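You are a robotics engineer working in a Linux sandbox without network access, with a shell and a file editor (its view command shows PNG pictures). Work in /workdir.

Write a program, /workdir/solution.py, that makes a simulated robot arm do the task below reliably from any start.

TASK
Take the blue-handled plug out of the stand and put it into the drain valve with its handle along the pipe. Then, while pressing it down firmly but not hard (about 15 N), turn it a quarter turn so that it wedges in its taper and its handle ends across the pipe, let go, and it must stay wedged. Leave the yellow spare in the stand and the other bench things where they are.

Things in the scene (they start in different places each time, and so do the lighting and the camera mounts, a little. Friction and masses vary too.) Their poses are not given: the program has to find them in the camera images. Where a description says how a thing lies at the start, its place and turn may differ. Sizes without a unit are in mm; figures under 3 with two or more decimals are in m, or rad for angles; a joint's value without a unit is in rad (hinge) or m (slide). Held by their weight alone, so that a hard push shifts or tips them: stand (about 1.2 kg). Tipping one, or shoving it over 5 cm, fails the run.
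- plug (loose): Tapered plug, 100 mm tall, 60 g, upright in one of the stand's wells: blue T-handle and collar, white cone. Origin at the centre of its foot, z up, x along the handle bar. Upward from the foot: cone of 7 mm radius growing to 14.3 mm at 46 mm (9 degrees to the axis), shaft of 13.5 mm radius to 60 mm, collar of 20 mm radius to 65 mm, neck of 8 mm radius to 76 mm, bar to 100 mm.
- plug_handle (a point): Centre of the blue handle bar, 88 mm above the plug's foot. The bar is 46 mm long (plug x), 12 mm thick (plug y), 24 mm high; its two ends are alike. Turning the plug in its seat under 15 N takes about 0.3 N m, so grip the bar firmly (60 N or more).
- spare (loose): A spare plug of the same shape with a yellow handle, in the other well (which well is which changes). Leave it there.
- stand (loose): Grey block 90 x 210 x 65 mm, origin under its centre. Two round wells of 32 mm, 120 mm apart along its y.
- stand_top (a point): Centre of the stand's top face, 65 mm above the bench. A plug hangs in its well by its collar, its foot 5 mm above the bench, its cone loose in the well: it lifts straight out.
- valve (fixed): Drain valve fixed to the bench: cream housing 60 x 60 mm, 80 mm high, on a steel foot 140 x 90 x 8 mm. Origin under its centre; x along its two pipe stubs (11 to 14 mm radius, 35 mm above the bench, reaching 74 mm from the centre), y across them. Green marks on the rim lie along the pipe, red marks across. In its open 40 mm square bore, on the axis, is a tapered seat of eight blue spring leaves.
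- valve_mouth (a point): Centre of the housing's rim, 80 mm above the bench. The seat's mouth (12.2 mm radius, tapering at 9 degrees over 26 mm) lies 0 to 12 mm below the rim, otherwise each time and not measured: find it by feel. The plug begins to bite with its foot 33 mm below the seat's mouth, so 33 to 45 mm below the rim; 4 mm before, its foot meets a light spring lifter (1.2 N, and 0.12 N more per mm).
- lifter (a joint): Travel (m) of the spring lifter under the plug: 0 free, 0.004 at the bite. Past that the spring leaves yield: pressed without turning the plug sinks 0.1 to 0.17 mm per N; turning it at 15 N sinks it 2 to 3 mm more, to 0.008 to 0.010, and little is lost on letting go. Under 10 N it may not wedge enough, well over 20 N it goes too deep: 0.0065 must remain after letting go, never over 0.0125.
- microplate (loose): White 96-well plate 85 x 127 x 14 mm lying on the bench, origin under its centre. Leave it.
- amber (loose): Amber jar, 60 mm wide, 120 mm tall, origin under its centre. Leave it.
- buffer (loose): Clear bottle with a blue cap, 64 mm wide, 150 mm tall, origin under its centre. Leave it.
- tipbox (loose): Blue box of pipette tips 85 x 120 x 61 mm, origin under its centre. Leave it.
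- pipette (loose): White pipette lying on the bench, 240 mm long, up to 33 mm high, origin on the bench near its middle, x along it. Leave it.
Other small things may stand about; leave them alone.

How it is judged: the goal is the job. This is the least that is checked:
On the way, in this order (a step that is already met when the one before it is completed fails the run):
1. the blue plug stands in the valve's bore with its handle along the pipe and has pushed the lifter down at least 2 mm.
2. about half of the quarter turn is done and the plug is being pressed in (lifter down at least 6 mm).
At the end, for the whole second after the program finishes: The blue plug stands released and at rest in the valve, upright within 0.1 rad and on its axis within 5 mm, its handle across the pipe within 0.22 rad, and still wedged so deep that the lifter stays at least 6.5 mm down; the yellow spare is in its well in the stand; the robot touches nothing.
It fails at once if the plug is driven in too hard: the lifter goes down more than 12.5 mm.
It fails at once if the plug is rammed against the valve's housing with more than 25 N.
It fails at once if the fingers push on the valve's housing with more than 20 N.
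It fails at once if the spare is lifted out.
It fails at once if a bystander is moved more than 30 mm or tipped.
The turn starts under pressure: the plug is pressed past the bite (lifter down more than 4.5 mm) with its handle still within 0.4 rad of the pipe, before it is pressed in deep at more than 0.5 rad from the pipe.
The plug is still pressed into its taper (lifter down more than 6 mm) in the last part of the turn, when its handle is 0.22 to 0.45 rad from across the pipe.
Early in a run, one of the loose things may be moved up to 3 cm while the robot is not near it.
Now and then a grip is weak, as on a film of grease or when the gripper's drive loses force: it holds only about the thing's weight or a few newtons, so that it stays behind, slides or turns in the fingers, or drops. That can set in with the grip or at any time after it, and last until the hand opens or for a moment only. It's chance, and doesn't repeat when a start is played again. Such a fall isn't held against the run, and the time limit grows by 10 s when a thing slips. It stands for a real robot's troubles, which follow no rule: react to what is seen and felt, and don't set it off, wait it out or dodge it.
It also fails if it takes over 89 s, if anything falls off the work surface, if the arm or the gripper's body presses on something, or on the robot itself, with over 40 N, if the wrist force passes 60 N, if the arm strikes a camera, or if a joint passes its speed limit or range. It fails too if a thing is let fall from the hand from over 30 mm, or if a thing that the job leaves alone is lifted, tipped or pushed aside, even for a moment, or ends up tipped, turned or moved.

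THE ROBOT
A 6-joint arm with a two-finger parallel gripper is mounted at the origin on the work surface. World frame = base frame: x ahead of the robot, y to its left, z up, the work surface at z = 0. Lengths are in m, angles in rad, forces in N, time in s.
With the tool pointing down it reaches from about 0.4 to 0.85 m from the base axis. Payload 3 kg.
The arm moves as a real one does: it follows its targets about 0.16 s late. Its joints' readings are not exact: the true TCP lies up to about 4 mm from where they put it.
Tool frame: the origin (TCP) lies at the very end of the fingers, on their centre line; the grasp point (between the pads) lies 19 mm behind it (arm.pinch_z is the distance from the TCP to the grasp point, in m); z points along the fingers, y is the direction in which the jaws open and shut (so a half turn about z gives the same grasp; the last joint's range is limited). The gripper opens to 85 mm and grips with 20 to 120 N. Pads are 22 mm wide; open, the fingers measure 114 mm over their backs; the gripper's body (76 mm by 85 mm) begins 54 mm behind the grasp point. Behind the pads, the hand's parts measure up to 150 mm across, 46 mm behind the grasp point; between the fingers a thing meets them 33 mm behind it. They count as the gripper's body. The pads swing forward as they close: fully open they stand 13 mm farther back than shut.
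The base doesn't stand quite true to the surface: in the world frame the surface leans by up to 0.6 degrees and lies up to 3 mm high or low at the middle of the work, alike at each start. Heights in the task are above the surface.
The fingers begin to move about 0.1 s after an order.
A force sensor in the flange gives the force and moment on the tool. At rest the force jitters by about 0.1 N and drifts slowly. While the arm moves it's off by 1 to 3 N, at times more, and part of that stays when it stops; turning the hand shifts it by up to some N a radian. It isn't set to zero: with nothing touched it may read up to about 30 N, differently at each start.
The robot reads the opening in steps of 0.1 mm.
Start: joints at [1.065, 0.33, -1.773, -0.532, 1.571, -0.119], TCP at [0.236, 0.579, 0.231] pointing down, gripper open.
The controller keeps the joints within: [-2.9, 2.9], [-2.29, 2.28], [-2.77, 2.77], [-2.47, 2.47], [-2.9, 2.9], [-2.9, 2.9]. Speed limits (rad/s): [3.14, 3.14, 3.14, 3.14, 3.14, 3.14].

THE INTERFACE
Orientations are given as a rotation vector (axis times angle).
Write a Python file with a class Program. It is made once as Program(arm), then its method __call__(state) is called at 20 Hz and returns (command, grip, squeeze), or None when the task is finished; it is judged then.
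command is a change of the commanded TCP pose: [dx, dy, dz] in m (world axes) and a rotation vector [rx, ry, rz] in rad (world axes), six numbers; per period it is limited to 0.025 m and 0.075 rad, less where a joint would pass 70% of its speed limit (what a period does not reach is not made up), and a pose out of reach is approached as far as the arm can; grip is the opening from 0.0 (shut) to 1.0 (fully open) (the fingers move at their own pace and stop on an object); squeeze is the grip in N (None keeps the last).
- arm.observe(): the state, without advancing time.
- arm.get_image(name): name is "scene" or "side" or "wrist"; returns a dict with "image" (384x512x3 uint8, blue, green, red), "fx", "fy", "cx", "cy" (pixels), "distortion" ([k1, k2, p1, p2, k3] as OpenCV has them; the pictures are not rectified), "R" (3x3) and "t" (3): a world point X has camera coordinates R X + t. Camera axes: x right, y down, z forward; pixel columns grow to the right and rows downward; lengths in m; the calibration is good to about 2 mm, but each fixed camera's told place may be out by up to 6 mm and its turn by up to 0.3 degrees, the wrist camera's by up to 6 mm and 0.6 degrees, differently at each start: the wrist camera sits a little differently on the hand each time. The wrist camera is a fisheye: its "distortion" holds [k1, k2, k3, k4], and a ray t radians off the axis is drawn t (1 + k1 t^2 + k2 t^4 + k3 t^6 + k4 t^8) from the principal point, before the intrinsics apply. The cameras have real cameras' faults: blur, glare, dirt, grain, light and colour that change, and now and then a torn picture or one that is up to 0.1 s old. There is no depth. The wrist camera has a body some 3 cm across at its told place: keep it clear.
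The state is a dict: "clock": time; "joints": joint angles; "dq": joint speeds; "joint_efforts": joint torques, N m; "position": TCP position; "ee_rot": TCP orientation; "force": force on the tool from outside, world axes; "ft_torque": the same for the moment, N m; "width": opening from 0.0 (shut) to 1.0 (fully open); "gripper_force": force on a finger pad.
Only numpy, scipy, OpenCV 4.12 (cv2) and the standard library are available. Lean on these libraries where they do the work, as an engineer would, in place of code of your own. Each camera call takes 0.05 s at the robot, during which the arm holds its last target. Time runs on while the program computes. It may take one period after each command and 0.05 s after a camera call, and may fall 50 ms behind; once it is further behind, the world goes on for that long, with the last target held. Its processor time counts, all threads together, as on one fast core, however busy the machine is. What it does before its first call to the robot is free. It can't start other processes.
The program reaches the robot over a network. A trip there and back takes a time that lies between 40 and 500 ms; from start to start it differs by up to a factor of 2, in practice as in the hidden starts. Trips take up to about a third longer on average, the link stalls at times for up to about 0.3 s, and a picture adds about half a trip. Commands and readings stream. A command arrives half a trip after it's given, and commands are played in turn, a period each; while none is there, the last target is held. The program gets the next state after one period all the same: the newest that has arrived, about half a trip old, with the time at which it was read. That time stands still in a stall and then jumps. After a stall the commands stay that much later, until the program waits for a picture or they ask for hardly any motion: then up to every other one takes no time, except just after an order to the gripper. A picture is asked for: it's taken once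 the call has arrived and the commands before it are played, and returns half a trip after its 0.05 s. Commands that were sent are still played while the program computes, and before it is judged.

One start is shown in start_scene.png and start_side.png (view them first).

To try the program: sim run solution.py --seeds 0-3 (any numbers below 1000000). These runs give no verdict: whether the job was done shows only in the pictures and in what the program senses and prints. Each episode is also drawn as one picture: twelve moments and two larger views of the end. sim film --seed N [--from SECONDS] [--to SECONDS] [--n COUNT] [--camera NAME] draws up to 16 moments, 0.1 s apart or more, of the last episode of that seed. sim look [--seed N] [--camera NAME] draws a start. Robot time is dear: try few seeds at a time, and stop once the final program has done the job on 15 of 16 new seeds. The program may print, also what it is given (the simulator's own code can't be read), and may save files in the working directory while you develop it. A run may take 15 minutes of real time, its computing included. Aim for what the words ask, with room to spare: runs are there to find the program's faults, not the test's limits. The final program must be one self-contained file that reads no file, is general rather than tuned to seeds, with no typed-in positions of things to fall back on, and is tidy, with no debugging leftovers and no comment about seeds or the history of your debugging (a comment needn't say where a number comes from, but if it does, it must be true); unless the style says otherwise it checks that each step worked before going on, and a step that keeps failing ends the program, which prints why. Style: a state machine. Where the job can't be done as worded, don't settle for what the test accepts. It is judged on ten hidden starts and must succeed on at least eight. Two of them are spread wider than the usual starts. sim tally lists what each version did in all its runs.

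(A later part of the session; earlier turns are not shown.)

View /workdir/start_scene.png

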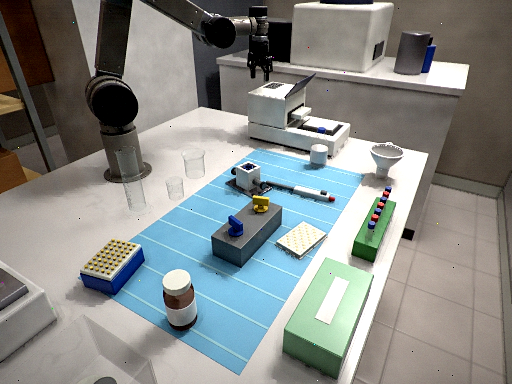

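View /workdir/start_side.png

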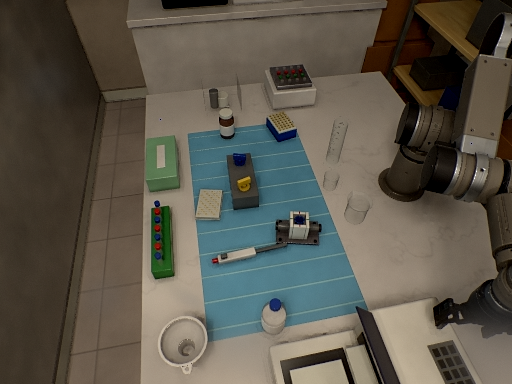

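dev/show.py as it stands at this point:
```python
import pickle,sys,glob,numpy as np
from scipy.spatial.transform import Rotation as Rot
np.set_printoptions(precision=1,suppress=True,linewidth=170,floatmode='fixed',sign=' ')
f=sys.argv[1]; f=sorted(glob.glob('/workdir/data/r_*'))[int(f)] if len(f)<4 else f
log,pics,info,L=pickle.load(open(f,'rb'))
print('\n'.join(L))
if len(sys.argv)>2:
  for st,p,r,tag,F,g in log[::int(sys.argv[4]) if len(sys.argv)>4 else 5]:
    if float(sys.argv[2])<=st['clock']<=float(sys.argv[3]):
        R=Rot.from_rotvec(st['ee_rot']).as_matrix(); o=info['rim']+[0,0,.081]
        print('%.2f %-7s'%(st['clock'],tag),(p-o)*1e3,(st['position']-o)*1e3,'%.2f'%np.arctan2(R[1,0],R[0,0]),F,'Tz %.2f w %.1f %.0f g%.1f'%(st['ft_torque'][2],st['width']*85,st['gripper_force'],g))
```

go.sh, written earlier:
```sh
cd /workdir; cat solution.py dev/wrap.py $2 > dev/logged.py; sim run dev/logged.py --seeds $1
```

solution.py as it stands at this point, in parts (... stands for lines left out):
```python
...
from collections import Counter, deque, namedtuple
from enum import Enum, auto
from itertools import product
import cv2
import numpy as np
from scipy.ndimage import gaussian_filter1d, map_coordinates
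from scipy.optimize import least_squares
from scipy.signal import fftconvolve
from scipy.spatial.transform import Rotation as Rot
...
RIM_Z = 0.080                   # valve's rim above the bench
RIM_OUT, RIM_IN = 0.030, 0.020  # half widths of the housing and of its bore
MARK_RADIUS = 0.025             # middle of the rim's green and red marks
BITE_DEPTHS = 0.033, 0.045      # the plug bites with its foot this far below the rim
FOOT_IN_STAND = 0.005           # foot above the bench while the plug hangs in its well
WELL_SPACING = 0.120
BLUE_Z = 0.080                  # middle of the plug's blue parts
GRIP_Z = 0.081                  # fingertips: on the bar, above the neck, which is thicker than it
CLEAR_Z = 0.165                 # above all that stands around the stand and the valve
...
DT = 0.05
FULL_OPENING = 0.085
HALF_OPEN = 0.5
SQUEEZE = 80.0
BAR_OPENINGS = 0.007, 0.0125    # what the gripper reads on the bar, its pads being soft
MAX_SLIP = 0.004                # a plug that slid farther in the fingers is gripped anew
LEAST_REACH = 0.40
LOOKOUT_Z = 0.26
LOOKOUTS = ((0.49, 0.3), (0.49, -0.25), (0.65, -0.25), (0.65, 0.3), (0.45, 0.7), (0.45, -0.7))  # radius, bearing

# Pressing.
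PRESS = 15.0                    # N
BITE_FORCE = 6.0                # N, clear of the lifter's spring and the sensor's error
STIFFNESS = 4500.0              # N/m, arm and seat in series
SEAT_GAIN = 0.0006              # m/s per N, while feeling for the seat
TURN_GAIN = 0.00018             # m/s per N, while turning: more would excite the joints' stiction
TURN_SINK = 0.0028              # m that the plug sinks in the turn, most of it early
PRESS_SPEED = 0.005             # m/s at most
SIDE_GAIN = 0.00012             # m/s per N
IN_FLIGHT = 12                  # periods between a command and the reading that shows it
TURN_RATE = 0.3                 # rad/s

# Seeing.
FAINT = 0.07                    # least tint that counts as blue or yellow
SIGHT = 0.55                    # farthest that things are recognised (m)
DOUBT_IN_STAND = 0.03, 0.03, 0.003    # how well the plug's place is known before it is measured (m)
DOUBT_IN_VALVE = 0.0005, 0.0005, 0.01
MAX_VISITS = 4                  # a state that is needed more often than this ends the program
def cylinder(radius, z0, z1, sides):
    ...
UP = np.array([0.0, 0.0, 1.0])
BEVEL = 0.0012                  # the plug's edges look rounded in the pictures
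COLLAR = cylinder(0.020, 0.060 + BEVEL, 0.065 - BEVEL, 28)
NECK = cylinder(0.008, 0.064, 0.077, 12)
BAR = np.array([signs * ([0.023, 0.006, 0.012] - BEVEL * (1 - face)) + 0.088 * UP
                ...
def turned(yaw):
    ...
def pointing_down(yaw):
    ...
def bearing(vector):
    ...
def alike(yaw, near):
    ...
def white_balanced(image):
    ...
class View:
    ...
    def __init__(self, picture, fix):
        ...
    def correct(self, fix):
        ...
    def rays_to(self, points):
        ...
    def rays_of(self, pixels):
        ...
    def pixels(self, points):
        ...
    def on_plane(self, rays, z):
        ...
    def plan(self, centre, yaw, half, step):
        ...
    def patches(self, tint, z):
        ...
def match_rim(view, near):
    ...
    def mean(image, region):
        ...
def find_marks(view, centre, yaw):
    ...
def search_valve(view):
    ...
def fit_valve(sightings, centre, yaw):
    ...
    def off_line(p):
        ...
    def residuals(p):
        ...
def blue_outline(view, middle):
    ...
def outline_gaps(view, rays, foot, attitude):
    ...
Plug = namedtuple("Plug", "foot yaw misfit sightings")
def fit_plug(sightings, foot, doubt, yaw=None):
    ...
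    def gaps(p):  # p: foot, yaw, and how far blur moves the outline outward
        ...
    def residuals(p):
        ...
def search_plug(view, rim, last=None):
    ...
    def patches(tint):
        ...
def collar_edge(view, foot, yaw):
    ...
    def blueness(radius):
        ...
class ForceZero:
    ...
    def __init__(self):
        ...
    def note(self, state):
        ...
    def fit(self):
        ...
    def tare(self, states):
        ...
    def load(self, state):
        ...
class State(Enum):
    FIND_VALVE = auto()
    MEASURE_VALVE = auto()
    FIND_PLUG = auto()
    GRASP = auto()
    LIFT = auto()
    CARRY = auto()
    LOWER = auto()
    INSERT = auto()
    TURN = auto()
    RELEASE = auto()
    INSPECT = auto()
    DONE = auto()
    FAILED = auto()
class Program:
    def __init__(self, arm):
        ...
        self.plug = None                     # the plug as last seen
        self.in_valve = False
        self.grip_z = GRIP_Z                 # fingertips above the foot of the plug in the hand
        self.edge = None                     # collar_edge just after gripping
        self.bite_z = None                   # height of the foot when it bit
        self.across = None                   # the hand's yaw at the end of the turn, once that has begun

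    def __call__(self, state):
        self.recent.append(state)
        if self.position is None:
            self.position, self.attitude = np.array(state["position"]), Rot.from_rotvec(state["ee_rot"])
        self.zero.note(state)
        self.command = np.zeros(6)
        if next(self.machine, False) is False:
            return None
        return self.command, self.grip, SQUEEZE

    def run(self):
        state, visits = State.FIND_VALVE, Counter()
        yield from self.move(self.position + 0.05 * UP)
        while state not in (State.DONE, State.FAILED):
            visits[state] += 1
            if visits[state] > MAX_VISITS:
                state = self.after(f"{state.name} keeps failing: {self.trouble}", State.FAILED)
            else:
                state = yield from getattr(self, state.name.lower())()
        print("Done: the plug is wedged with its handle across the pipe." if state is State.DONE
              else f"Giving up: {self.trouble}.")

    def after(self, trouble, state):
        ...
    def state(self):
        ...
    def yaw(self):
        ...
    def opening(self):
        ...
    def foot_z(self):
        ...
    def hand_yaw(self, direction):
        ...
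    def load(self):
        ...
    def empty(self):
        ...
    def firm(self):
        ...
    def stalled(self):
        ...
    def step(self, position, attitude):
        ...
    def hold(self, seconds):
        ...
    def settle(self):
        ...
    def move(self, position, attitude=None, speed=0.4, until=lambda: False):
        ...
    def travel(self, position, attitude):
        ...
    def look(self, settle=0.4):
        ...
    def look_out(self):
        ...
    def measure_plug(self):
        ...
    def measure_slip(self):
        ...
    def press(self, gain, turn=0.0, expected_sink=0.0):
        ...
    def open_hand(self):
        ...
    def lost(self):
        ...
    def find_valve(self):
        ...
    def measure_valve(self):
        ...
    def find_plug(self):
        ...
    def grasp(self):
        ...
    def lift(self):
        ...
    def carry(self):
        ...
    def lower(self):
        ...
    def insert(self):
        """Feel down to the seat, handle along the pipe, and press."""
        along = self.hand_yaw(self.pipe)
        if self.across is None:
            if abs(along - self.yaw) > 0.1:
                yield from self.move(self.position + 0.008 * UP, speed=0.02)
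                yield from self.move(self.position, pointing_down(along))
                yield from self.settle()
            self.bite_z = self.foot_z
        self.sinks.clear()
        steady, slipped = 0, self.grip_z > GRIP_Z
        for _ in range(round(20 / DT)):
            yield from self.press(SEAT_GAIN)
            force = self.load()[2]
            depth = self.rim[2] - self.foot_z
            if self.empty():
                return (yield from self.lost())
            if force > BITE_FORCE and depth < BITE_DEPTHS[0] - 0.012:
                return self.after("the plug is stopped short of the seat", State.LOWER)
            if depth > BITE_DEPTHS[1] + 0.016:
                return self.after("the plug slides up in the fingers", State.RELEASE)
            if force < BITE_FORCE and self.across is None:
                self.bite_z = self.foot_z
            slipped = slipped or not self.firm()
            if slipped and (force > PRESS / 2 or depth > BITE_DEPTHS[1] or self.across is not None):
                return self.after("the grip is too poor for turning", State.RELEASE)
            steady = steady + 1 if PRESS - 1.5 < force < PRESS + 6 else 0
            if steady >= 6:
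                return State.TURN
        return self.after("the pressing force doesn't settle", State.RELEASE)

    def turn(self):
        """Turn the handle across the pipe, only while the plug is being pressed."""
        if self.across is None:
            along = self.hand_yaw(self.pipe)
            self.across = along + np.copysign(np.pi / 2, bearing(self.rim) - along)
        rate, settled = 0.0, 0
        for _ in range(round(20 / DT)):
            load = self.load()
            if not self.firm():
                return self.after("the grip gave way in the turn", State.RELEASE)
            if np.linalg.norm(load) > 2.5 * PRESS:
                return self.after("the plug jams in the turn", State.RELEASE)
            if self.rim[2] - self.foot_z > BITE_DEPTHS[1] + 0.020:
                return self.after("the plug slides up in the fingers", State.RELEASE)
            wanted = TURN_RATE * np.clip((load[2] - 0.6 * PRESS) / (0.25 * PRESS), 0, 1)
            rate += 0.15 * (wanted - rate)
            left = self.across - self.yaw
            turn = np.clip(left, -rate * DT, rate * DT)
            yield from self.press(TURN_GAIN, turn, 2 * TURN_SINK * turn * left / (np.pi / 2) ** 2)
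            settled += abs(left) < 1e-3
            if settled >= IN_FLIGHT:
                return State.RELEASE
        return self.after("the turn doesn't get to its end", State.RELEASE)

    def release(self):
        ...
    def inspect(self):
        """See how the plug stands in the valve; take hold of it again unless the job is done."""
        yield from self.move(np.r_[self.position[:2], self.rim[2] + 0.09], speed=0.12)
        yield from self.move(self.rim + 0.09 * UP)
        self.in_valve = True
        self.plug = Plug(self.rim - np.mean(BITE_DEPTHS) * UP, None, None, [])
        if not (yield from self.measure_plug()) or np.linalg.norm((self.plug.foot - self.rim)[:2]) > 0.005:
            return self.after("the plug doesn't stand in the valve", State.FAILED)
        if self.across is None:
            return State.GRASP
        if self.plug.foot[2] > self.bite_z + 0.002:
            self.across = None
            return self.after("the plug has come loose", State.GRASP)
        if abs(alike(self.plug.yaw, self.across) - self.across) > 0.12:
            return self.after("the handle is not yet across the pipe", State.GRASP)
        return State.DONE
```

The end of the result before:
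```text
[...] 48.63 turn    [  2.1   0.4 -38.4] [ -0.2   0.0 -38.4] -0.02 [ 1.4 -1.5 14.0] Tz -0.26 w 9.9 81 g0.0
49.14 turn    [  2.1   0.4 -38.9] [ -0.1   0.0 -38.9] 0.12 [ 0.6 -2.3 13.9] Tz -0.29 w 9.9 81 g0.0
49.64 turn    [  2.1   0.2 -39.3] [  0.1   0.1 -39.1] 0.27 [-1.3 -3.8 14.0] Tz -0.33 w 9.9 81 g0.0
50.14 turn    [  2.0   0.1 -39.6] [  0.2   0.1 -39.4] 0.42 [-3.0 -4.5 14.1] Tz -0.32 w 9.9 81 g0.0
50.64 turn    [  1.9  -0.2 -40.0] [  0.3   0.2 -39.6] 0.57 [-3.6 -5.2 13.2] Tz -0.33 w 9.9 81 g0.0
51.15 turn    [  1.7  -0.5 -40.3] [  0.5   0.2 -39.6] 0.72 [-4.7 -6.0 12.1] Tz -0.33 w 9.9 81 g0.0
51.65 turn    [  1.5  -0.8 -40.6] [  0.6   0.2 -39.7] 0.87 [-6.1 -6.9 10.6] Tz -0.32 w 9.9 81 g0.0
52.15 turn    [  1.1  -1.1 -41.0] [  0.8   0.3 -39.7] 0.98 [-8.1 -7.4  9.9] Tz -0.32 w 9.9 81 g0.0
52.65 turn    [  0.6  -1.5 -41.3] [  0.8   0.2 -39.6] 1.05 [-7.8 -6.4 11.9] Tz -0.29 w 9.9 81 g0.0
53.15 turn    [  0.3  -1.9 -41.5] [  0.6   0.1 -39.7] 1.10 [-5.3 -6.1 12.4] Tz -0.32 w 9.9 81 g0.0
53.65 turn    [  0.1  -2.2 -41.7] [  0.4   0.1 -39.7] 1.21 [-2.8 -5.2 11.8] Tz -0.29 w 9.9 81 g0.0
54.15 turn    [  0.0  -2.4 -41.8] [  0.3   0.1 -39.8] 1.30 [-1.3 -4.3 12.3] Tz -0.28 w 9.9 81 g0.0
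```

```bash
cd /workdir; python3 - <<'E'
s=open('solution.py').read()
def rep(a,b,n=1):
    global s
    assert s.count(a)==n,(a,s.count(a))
    s=s.replace(a,b)
rep('''SEAT_GAIN = 0.0006              # m/s per N, while feeling for the seat
TURN_GAIN = 0.00018             # m/s per N, while turning: more would excite the joints' stiction
''','''SEEK_GAIN = 0.0006              # m/s per N, to find the seat or regain the force
HOLD_GAIN = 0.00018             # m/s per N, to keep the force: more would excite the joints' stiction
''')
rep("self.press(SEAT_GAIN)","self.press(SEEK_GAIN)")
rep("            yield from self.press(TURN_GAIN, turn,","            gain = HOLD_GAIN if load[2] > PRESS - 3 else SEEK_GAIN\n            yield from self.press(gain, turn,")
rep('''        print("Done: the plug is wedged with its handle across the pipe." if state is State.DONE
              else f"Giving up: {self.trouble}.")
''','''        if state is State.FAILED:
            print(f"Giving up: {self.trouble}.")
''')
rep('''            left = self.across - self.yaw
''','''            left = self.across - self.yaw
            self.turn_forces.append(load[2])
''')
rep('''
    def __call__(self, state):''','''        self.turn_forces = []

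    def __call__(self, state):''')
rep('''        if self.plug.foot[2] > self.bite_z + 0.002:
''','''        sunk = self.bite_z - self.plug.foot[2]
        askew = abs(alike(self.plug.yaw, self.across) - self.across)
        if sunk < -0.002:
''')
rep("        if abs(alike(self.plug.yaw, self.across) - self.across) > 0.12:","        if askew > 0.12:")
rep('''        return State.DONE
''','''        print(f"Done: turned under {np.mean(self.turn_forces):.1f} N; the plug is seen {1000 * sunk:.1f} mm "
              f"past the bite, its handle {askew:.2f} rad from across the pipe.")
        return State.DONE
''')
open('solution.py','w').write(s)
E
sed -n '/^# -* control/,$p' solution.py; awk 'length>120' solution.py; bash dev/go.sh 12 dev/f1.py;  python3 dev/show.py -1 37 60 10 | grep -E 'insert |turn '
```

```text
# ------------------------------------------------------------------------------------- control

class ForceZero:
    """What the wrist sensor reads with nothing touched: a fixed part and one that turns with the hand."""

    def __init__(self):
        self.rows, self.readings = [], []
        self.fixed, self.turning = np.zeros(3), np.zeros(3)

    def note(self, state):
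        self.rows.append(np.c_[np.eye(3), Rot.from_rotvec(state["ee_rot"]).as_matrix()])
        self.readings.append(state["force"])

    def fit(self):
        """Find the turning part from the readings so far, which must all have been free of contact."""
        self.turning = np.linalg.lstsq(np.vstack(self.rows), np.concatenate(self.readings), rcond=None)[0][3:]

    def tare(self, states):
        self.fixed = self.fixed + np.mean([self.load(state) for state in states], axis=0)

    def load(self, state):
        return state["force"] - self.fixed - Rot.from_rotvec(state["ee_rot"]).apply(self.turning)


class State(Enum):
    FIND_VALVE = auto()
    MEASURE_VALVE = auto()
    FIND_PLUG = auto()
    GRASP = auto()
    LIFT = auto()
    CARRY = auto()
    LOWER = auto()
    INSERT = auto()
    TURN = auto()
    RELEASE = auto()
    INSPECT = auto()
    DONE = auto()
    FAILED = auto()


class Program:
    def __init__(self, arm):
        self.arm = arm
        self.machine = self.run()
        self.recent = deque(maxlen=5)        # the latest robot states
        self.position = self.attitude = None  # commanded pose of the TCP
        self.grip = 1.0
        self.trouble = None                  # what went wrong last
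        self.zero = ForceZero()
        self.sinks = deque(maxlen=IN_FLIGHT)
        self.fix = np.zeros(6)               # correction of the wrist camera's mounting
        self.lookouts = deque(LOOKOUTS)
        self.rim = self.pipe = None          # the valve: centre of its rim, yaw of its pipe
        self.plug = None                     # the plug as last seen
        self.in_valve = False
        self.grip_z = GRIP_Z                 # fingertips above the foot of the plug in the hand
        self.edge = None                     # collar_edge just after gripping
        self.bite_z = None                   # height of the foot when it bit
        self.across = None                   # the hand's yaw at the end of the turn, once that has begun
        self.turn_forces = []

    def __call__(self, state):
        self.recent.append(state)
        if self.position is None:
            self.position, self.attitude = np.array(state["position"]), Rot.from_rotvec(state["ee_rot"])
        self.zero.note(state)
        self.command = np.zeros(6)
        if next(self.machine, False) is False:
            return None
        return self.command, self.grip, SQUEEZE

    def run(self):
        state, visits = State.FIND_VALVE, Counter()
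        yield from self.move(self.position + 0.05 * UP)
        while state not in (State.DONE, State.FAILED):
            visits[state] += 1
            if visits[state] > MAX_VISITS:
                state = self.after(f"{state.name} keeps failing: {self.trouble}", State.FAILED)
            else:
                state = yield from getattr(self, state.name.lower())()
        if state is State.FAILED:
            print(f"Giving up: {self.trouble}.")

    def after(self, trouble, state):
        """Note what went wrong and pass on the state that deals with it."""
        self.trouble = trouble
        if state is not State.FAILED:
            print(f"{self.state['clock']:.1f} s: {trouble}; next {state.name}")
        return state

    # ----- readings

    @property
    def state(self):
        return self.recent[-1]

    @property
    def yaw(self):
        return bearing(self.attitude.apply([1, 0, 0]))

    @property
    def opening(self):
        return self.state["width"] * FULL_OPENING

    @property
    def foot_z(self):
        return self.state["position"][2] - self.grip_z

    def hand_yaw(self, direction):
        """The hand's yaw along a two-ended thing: little turning, and well within the last joint's range."""
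        return alike(direction, (self.yaw + bearing(self.position)) / 2)

    def load(self):
        """The force on the plug, a little smoothed."""
        return np.mean([self.zero.load(state) for state in list(self.recent)[-3:]], axis=0)

    def empty(self):
        return self.opening < BAR_OPENINGS[0] / 2

    def firm(self):
        """Whether the pads are on the bar with their full force."""
        force = max(state["gripper_force"] for state in list(self.recent)[-2:])
        return BAR_OPENINGS[0] < self.opening < BAR_OPENINGS[1] and force > SQUEEZE / 2

    def stalled(self):
        return self.state["clock"] == self.recent[-2]["clock"]

    # ----- actions

    def step(self, position, attitude):
        self.command = np.r_[position - self.position, (attitude * self.attitude.inv()).as_rotvec()]
        self.position, self.attitude = position, attitude
        yield

    def hold(self, seconds):
        for _ in range(round(seconds / DT)):
            yield

    def settle(self):
        """Wait until the readings show the arm at rest where it was sent."""
        for _ in range(round(1.5 / DT)):
            yield
            if np.linalg.norm(self.state["position"] - self.position) < 0.002:
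                break
        yield from self.hold(0.35)

    def move(self, position, attitude=None, speed=0.4, until=lambda: False):
        """A straight move that starts and ends gently; `speed` is its peak."""
        start, facing = self.position, self.attitude
        turn = np.zeros(3) if attitude is None else (attitude * facing.inv()).as_rotvec()
        seconds = max(0.4, 1.5 * np.linalg.norm(position - start) / speed, 1.5 * np.linalg.norm(turn) / 1.35)
        for u in np.linspace(0, 1, int(seconds / DT) + 2)[1:]:
            if until():
                return
            u = u * u * (3 - 2 * u)
            yield from self.step(start + u * (position - start), Rot.from_rotvec(u * turn) * facing)

    def travel(self, position, attitude):
        """Move to a viewing pose, first rising clear of the things on the bench."""
        outward = max(1.0, LEAST_REACH / np.linalg.norm(position[:2]))
        if self.position[2] < CLEAR_Z - 0.005:
            yield from self.move(np.r_[self.position[:2], CLEAR_Z], speed=0.2)
        yield from self.move(position * [outward, outward, 1], attitude)

    def look(self, settle=0.4):
        """A picture with the arm at rest. If the arm stopped short, go on from where it is."""
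        yield from self.hold(settle)
        view = View(self.arm.get_image("wrist"), self.fix)
        yield
        position, attitude = np.array(self.state["position"]), Rot.from_rotvec(self.state["ee_rot"])
        astray = np.linalg.norm(position - self.position) > 0.004 or (attitude * self.attitude.inv()).magnitude() > 0.03
        if astray and np.abs(self.state["dq"]).max() < 0.01:
            self.position, self.attitude = position, attitude
        return view

    def look_out(self):
        """A picture from the next of the lookouts, which together cover the arm's reach."""
        radius, angle = self.lookouts[0]
        self.lookouts.rotate(-1)
        yield from self.travel(turned(angle).apply([radius, 0, LOOKOUT_Z]), pointing_down(angle))
        return (yield from self.look())

    def measure_plug(self):
        """Add a picture to the sightings of the plug and fit it anew; whether that worked."""
        for _ in range(3):
            view = yield from self.look()
            rays = blue_outline(view, self.plug.foot + BLUE_Z * UP)
            if rays is not None and self.in_valve:  # over the bore the seat's blue joins the plug's
                on_rim = turned(-self.pipe).apply(view.on_plane(rays, self.rim[2]) - self.rim)
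                rays = rays[np.abs(on_rim[:, :2]).max(1) > RIM_IN + 0.003]
            if rays is None or len(rays) < 20:
                continue
            doubt = DOUBT_IN_VALVE if self.in_valve else DOUBT_IN_STAND
            plug = fit_plug(self.plug.sightings + [(view, rays)], self.plug.foot, doubt, self.plug.yaw)
            if plug and plug.misfit < 0.0012:
                self.plug = plug
                return True
        return False

    def measure_slip(self):
        """How far the plug has slid down in the fingers since it was gripped; None if it is gone."""
        for _ in range(2):
            view = yield from self.look(0.3)
            if self.empty():
                return None
            rise, contrast = collar_edge(view, self.state["position"] - GRIP_Z * UP, self.yaw)
            if contrast > 0.3 * self.edge[1]:
                return self.edge[0] - rise
        return None

    def press(self, gain, turn=0.0, expected_sink=0.0):
        """One period of pressing down with PRESS while giving way to sideways force.

        The force still to come from commands on their way is counted in, so delay doesn't overshoot.
        """
        if self.stalled():
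            self.sinks.append(0.0)
            yield
            return
        load = self.load()
        sink = gain * DT * (PRESS - load[2] - STIFFNESS * sum(self.sinks))
        leaning = self.state["position"][2] - self.position[2] > 0.001  # else stiction holds the load
        self.sinks.append(np.clip(sink, -PRESS_SPEED * DT * leaning, PRESS_SPEED * DT))
        side = SIDE_GAIN * DT * np.sign(load[:2]) * np.clip(np.abs(load[:2]) - 1.0, 0, 10)
        shift = np.r_[side, -self.sinks[-1] - expected_sink]
        yield from self.step(self.position + shift, turned(turn) * self.attitude)

    def open_hand(self):
        self.grip = HALF_OPEN
        for _ in range(40):
            yield
            if self.state["width"] > HALF_OPEN - 0.1:
                return True
        return False

    def lost(self):
        """The plug has left the fingers: look for it in the valve if it was over that, else in the stand."""
        yield from self.open_hand()
        over_valve = np.linalg.norm((self.position - self.rim)[:2]) < RIM_OUT
        return self.after("the plug slipped out of the fingers", State.INSPECT if over_valve else State.FIND_PLUG)

    # ----- states

    def find_valve(self):
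        for _ in LOOKOUTS:
            view = yield from self.look_out()
            valve = search_valve(view)
            if valve:
                self.rim, self.pipe = valve
                self.plug = search_plug(view, self.rim)
                return State.MEASURE_VALVE
        return self.after("the valve is nowhere to be seen", State.FAILED)

    def measure_valve(self):
        """See the rim from several sides and tilts, which also shows how the camera sits on the hand."""
        self.grip = HALF_OPEN
        sightings, yaws = [], []
        for yaw, back, tilt in ((0, 0, 0.3), (1.3, 0.05, 0), (0, 0, -0.3), (-1.3, 0.05, 0)):
            attitude = pointing_down(bearing(self.rim) + yaw) * Rot.from_rotvec([tilt, 0, 0])
            yield from self.move(self.rim - attitude.apply([back, 0, CLEAR_Z + 0.005 - RIM_Z]), attitude)
            for _ in range(2):
                view = yield from self.look()
                _, centre, pipe = match_rim(view, self.rim)
                marks = find_marks(view, centre, alike(pipe, self.pipe))
                if marks is not None:
                    sightings.append((view, marks))
                    yaws.append(yaw)
                    break
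            if not sightings:
                break
        while len(sightings) >= 3 and np.ptp(yaws) > 1:
            rim, pipe, fix, misfits = fit_valve(sightings, self.rim, self.pipe)
            if misfits.max() < 0.0007:
                self.rim, self.pipe, self.fix = rim, pipe, fix
                self.zero.fit()
                return State.FIND_PLUG
            del sightings[misfits.argmax()], yaws[misfits.argmax()]
        return self.after("the valve's marks were not seen alike from close by", State.FIND_VALVE)

    def find_plug(self):
        """Find the plug in the stand and measure it with the camera straight above it."""
        self.in_valve = False
        for _ in range(len(LOOKOUTS) + 1):
            self.plug = self.plug or search_plug((yield from self.look_out()), self.rim)
            if not self.plug:
                continue
            foot = self.plug.foot
            attitude = pointing_down(alike(self.plug.yaw, bearing(foot)))
            yield from self.travel(np.r_[foot[:2], CLEAR_Z + 0.005] - attitude.apply([0.06, 0, 0]), attitude)
            self.plug = search_plug((yield from self.look()), self.rim, self.plug)
            if self.plug:
                yield from self.move(self.plug.foot + 0.125 * UP, pointing_down(self.hand_yaw(self.plug.yaw)))
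                return State.GRASP
        return self.after("the blue plug is not in the stand", State.FAILED)

    def grasp(self):
        """Lower the open fingers beside the bar, measure once more, and close them."""
        again = State.INSPECT if self.in_valve else State.FIND_PLUG
        yield from self.move(self.plug.foot + GRIP_Z * UP, pointing_down(self.hand_yaw(self.plug.yaw)), speed=0.12)
        if not (yield from self.measure_plug()):
            return self.after("the plug is not where it was seen", again)
        self.zero.tare([self.state])
        place = np.r_[(self.rim if self.in_valve else self.plug.foot)[:2], self.plug.foot[2] + GRIP_Z]
        for _ in range(3):
            yield from self.move(place, pointing_down(self.hand_yaw(self.plug.yaw)), speed=0.05)
            self.grip = 0.0
            view = yield from self.look(0.8)
            if self.firm():
                self.grip_z = GRIP_Z
                self.edge = collar_edge(view, self.state["position"] - GRIP_Z * UP, self.yaw)
                return State.INSERT if self.in_valve else State.LIFT
            if self.opening > BAR_OPENINGS[1] and self.state["gripper_force"] > SQUEEZE / 2:
                place = place + 0.004 * UP  # the pads are on the neck
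            yield from self.open_hand()
        return self.after("the grip on the handle is not firm", again)

    def lift(self):
        """Lift the plug halfway out of its well and see that it comes along."""
        seat = self.position
        yield from self.move(seat + 0.03 * UP, speed=0.08)
        slip = yield from self.measure_slip()
        if slip is None:
            return (yield from self.lost())
        if slip < MAX_SLIP and self.firm():
            return State.CARRY
        yield from self.move(seat + (max(slip, 0) + 0.003) * UP, speed=0.08)
        yield from self.settle()
        yield from self.open_hand()
        return self.after("the grip is weak, so the plug was put back", State.FIND_PLUG)

    def carry(self):
        """Bring the plug over the valve, handle along the pipe."""
        height = CLEAR_Z + GRIP_Z - 0.005
        along = pointing_down(alike(self.pipe, bearing(self.rim)))
        yield from self.move(np.r_[self.position[:2], height], speed=0.25, until=self.empty)
        yield from self.move(np.r_[self.rim[:2], height], along, until=self.empty)
        return (yield from self.lost()) if self.empty() else State.LOWER

    def lower(self):
        """See how the plug sits in the fingers, then put its foot into the bore, short of the seat."""
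        yield from self.move(self.rim + (GRIP_Z + 0.035) * UP, speed=0.2, until=self.empty)
        slip = yield from self.measure_slip()
        if slip is None:
            return (yield from self.lost())
        self.grip_z = GRIP_Z + (slip if slip > MAX_SLIP else 0)
        yield from self.move(self.rim + (self.grip_z - 0.018) * UP, speed=0.08, until=self.empty)
        yield from self.settle()
        self.zero.tare(self.recent)
        self.in_valve = True
        return State.INSERT

    def insert(self):
        """Feel down to the seat, handle along the pipe, and press."""
        along = self.hand_yaw(self.pipe)
        if self.across is None:
            if abs(along - self.yaw) > 0.1:
                yield from self.move(self.position + 0.008 * UP, speed=0.02)
                yield from self.move(self.position, pointing_down(along))
                yield from self.settle()
            self.bite_z = self.foot_z
        self.sinks.clear()
        steady, slipped = 0, self.grip_z > GRIP_Z
        for _ in range(round(20 / DT)):
            yield from self.press(SEEK_GAIN)
            force = self.load()[2]
            depth = self.rim[2] - self.foot_z
            if self.empty():
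                return (yield from self.lost())
            if force > BITE_FORCE and depth < BITE_DEPTHS[0] - 0.012:
                return self.after("the plug is stopped short of the seat", State.LOWER)
            if depth > BITE_DEPTHS[1] + 0.016:
                return self.after("the plug slides up in the fingers", State.RELEASE)
            if force < BITE_FORCE and self.across is None:
                self.bite_z = self.foot_z
            slipped = slipped or not self.firm()
            if slipped and (force > PRESS / 2 or depth > BITE_DEPTHS[1] or self.across is not None):
                return self.after("the grip is too poor for turning", State.RELEASE)
            steady = steady + 1 if PRESS - 1.5 < force < PRESS + 6 else 0
            if steady >= 6:
                return State.TURN
        return self.after("the pressing force doesn't settle", State.RELEASE)

    def turn(self):
        """Turn the handle across the pipe, only while the plug is being pressed."""
        if self.across is None:
            along = self.hand_yaw(self.pipe)
            self.across = along + np.copysign(np.pi / 2, bearing(self.rim) - along)
        rate, settled = 0.0, 0
        for _ in range(round(20 / DT)):
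            load = self.load()
            if not self.firm():
                return self.after("the grip gave way in the turn", State.RELEASE)
            if np.linalg.norm(load) > 2.5 * PRESS:
                return self.after("the plug jams in the turn", State.RELEASE)
            if self.rim[2] - self.foot_z > BITE_DEPTHS[1] + 0.020:
                return self.after("the plug slides up in the fingers", State.RELEASE)
            wanted = TURN_RATE * np.clip((load[2] - 0.6 * PRESS) / (0.25 * PRESS), 0, 1)
            rate += 0.15 * (wanted - rate)
            left = self.across - self.yaw
            self.turn_forces.append(load[2])
            turn = np.clip(left, -rate * DT, rate * DT)
            gain = HOLD_GAIN if load[2] > PRESS - 3 else SEEK_GAIN
            yield from self.press(gain, turn, 2 * TURN_SINK * turn * left / (np.pi / 2) ** 2)
            settled += abs(left) < 1e-3
            if settled >= IN_FLIGHT:
                return State.RELEASE
        return self.after("the turn doesn't get to its end", State.RELEASE)

    def release(self):
        if not (yield from self.open_hand()):
            return self.after("the gripper doesn't open", State.FAILED)
        return State.INSPECT

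    def inspect(self):
        """See how the plug stands in the valve; take hold of it again unless the job is done."""
        yield from self.move(np.r_[self.position[:2], self.rim[2] + 0.09], speed=0.12)
        yield from self.move(self.rim + 0.09 * UP)
        self.in_valve = True
        self.plug = Plug(self.rim - np.mean(BITE_DEPTHS) * UP, None, None, [])
        if not (yield from self.measure_plug()) or np.linalg.norm((self.plug.foot - self.rim)[:2]) > 0.005:
            return self.after("the plug doesn't stand in the valve", State.FAILED)
        if self.across is None:
            return State.GRASP
        sunk = self.bite_z - self.plug.foot[2]
        askew = abs(alike(self.plug.yaw, self.across) - self.across)
        if sunk < -0.002:
            self.across = None
            return self.after("the plug has come loose", State.GRASP)
        if askew > 0.12:
            return self.after("the handle is not yet across the pipe", State.GRASP)
        print(f"Done: turned under {np.mean(self.turn_forces):.1f} N; the plug is seen {1000 * sunk:.1f} mm "
              f"past the bite, its handle {askew:.2f} rad from across the pipe.")
        return State.DONE
seed 12: ran (58.09 s, 0.33 s of it while the program computed)
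  peaks (forces smoothed over 0.04 s; joint_speed as a share of its limit): {'wrist_N': 22.25, 'joint_speed': 0.47}
  printed:
    32.9 s: the grip is too poor for turning; next RELEASE
    43.8 s: the grip gave way in the turn; next RELEASE
    46.1 s: the handle is not yet across the pipe; next GRASP
    Done: turned under 14.2 N; the plug is seen 2.7 mm past the bite, its handle 0.00 rad from across the pipe.
    /workdir/data/r_92211739.pkl find_valve@0.4 measure_valve@3.0 find_plug@11.3 grasp@14.8 lift@19.6 carry@20.8 lower@23.8 insert@26.5 release@32.9 inspect@33.3 grasp@35.0 insert@38.0 turn@40.6 release@43.8 inspect@44.3 grasp@46.1 insert@49.1 turn@49.4 release@54.3 inspect@54.8
    turn Fz 5.5..21.2 mean 14.2 side max 10.1 | bite depth 39.0, past bite: start 0.6 end 2.8 seen 2.7 | xy 0.2 yaw err 0.003 | rim [0.5694 0.3605 0.0813]
seed 12 drawn, picture: /workdir/pics/film_33_12.png
1 run
37.98 insert  [ -0.0  -0.0 -39.2] [ -0.2   0.7 -39.0] -0.39 [-2.8 -4.8  8.2] Tz 0.19 w 10.2 79 g0.0
38.48 insert  [ -0.1  -0.2 -40.2] [ -0.2   0.7 -39.0] -0.39 [-2.7 -4.6  8.3] Tz 0.19 w 10.2 79 g0.0
38.97 insert  [ -0.2  -0.5 -41.0] [ -0.1   0.6 -39.0] -0.39 [-2.9 -4.6  8.3] Tz 0.18 w 10.2 79 g0.0
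39.48 insert  [ -0.3  -0.7 -41.8] [ -0.1   0.7 -39.0] -0.39 [-3.3 -5.1  7.3] Tz 0.20 w 10.2 79 g0.0
39.98 insert  [ -0.5  -1.0 -42.3] [  0.0   0.8 -39.3] -0.39 [-5.8 -6.4 12.9] Tz 0.20 w 10.2 80 g0.0
40.48 insert  [ -0.8  -1.3 -42.4] [ -0.2   0.7 -39.6] -0.39 [-4.2 -5.8 13.9] Tz 0.20 w 10.2 80 g0.0
40.98 turn    [ -0.9  -1.6 -42.7] [ -0.3   0.6 -39.8] -0.39 [-2.6 -4.7 14.3] Tz 0.16 w 10.2 80 g0.0
41.48 turn    [ -1.0  -1.7 -43.7] [ -0.6   0.4 -40.1] -0.29 [ 0.4 -3.7  8.7] Tz 0.04 w 10.2 79 g0.0
41.98 turn    [ -1.0  -1.9 -44.2] [ -0.3   0.5 -40.5] -0.20 [-3.2 -6.7 16.3] Tz 0.03 w 10.2 80 g0.0
42.48 turn    [ -1.1  -2.2 -44.5] [ -0.5   0.4 -40.8] -0.12 [-1.1 -5.1 13.5] Tz -0.05 w 10.2 80 g0.0
42.98 turn    [ -1.1  -2.5 -45.3] [ -0.7   0.3 -41.0] 0.02 [ 2.0 -4.4 10.0] Tz -0.15 w 10.2 80 g0.0
43.48 turn    [ -1.1  -2.7 -45.5] [ -0.3   0.2 -41.4] 0.14 [-4.8 -4.2 18.8] Tz -0.20 w 10.2 81 g0.0
49.31 insert  [ -0.0  -0.0 -41.2] [  0.3  -0.0 -40.9] 0.27 [-1.6 -1.3 16.1] Tz -0.00 w 10.1 80 g0.0
49.80 turn    [ -0.1  -0.0 -41.3] [  0.3  -0.1 -40.9] 0.27 [-1.6 -1.1 16.1] Tz -0.00 w 10.1 80 g0.0
50.31 turn    [ -0.1  -0.0 -41.7] [  0.3  -0.0 -41.0] 0.35 [-0.3  0.2 11.7] Tz -0.32 w 10.1 79 g0.0
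50.80 turn    [ -0.1  -0.0 -42.4] [  0.3  -0.0 -41.0] 0.48 [-0.9  0.4 11.0] Tz -0.36 w 10.1 79 g0.0
51.32 turn    [ -0.1  -0.0 -43.1] [  0.3  -0.0 -41.0] 0.59 [-0.7  0.6 10.7] Tz -0.44 w 10.1 79 g0.0
51.82 turn    [ -0.2  -0.0 -43.8] [  0.8   0.2 -41.0] 0.66 [-7.3 -3.7 17.8] Tz -0.40 w 10.1 80 g0.0
52.31 turn    [ -0.6  -0.2 -43.6] [  0.9   0.3 -41.1] 0.71 [-8.3 -4.2 15.4] Tz -0.43 w 10.1 80 g0.0
52.81 turn    [ -1.0  -0.4 -43.7] [  0.7   0.2 -41.3] 0.83 [-6.5 -2.4 16.9] Tz -0.49 w 10.1 80 g0.0
53.32 turn    [ -1.3  -0.4 -43.6] [  0.5   0.1 -41.6] 0.97 [-4.0 -0.7 16.9] Tz -0.58 w 10.1 80 g0.0
53.81 turn    [ -1.4  -0.4 -43.5] [  0.3   0.0 -41.7] 1.12 [-1.6  0.2 16.4] Tz -0.61 w 10.1 80 g0.0
```

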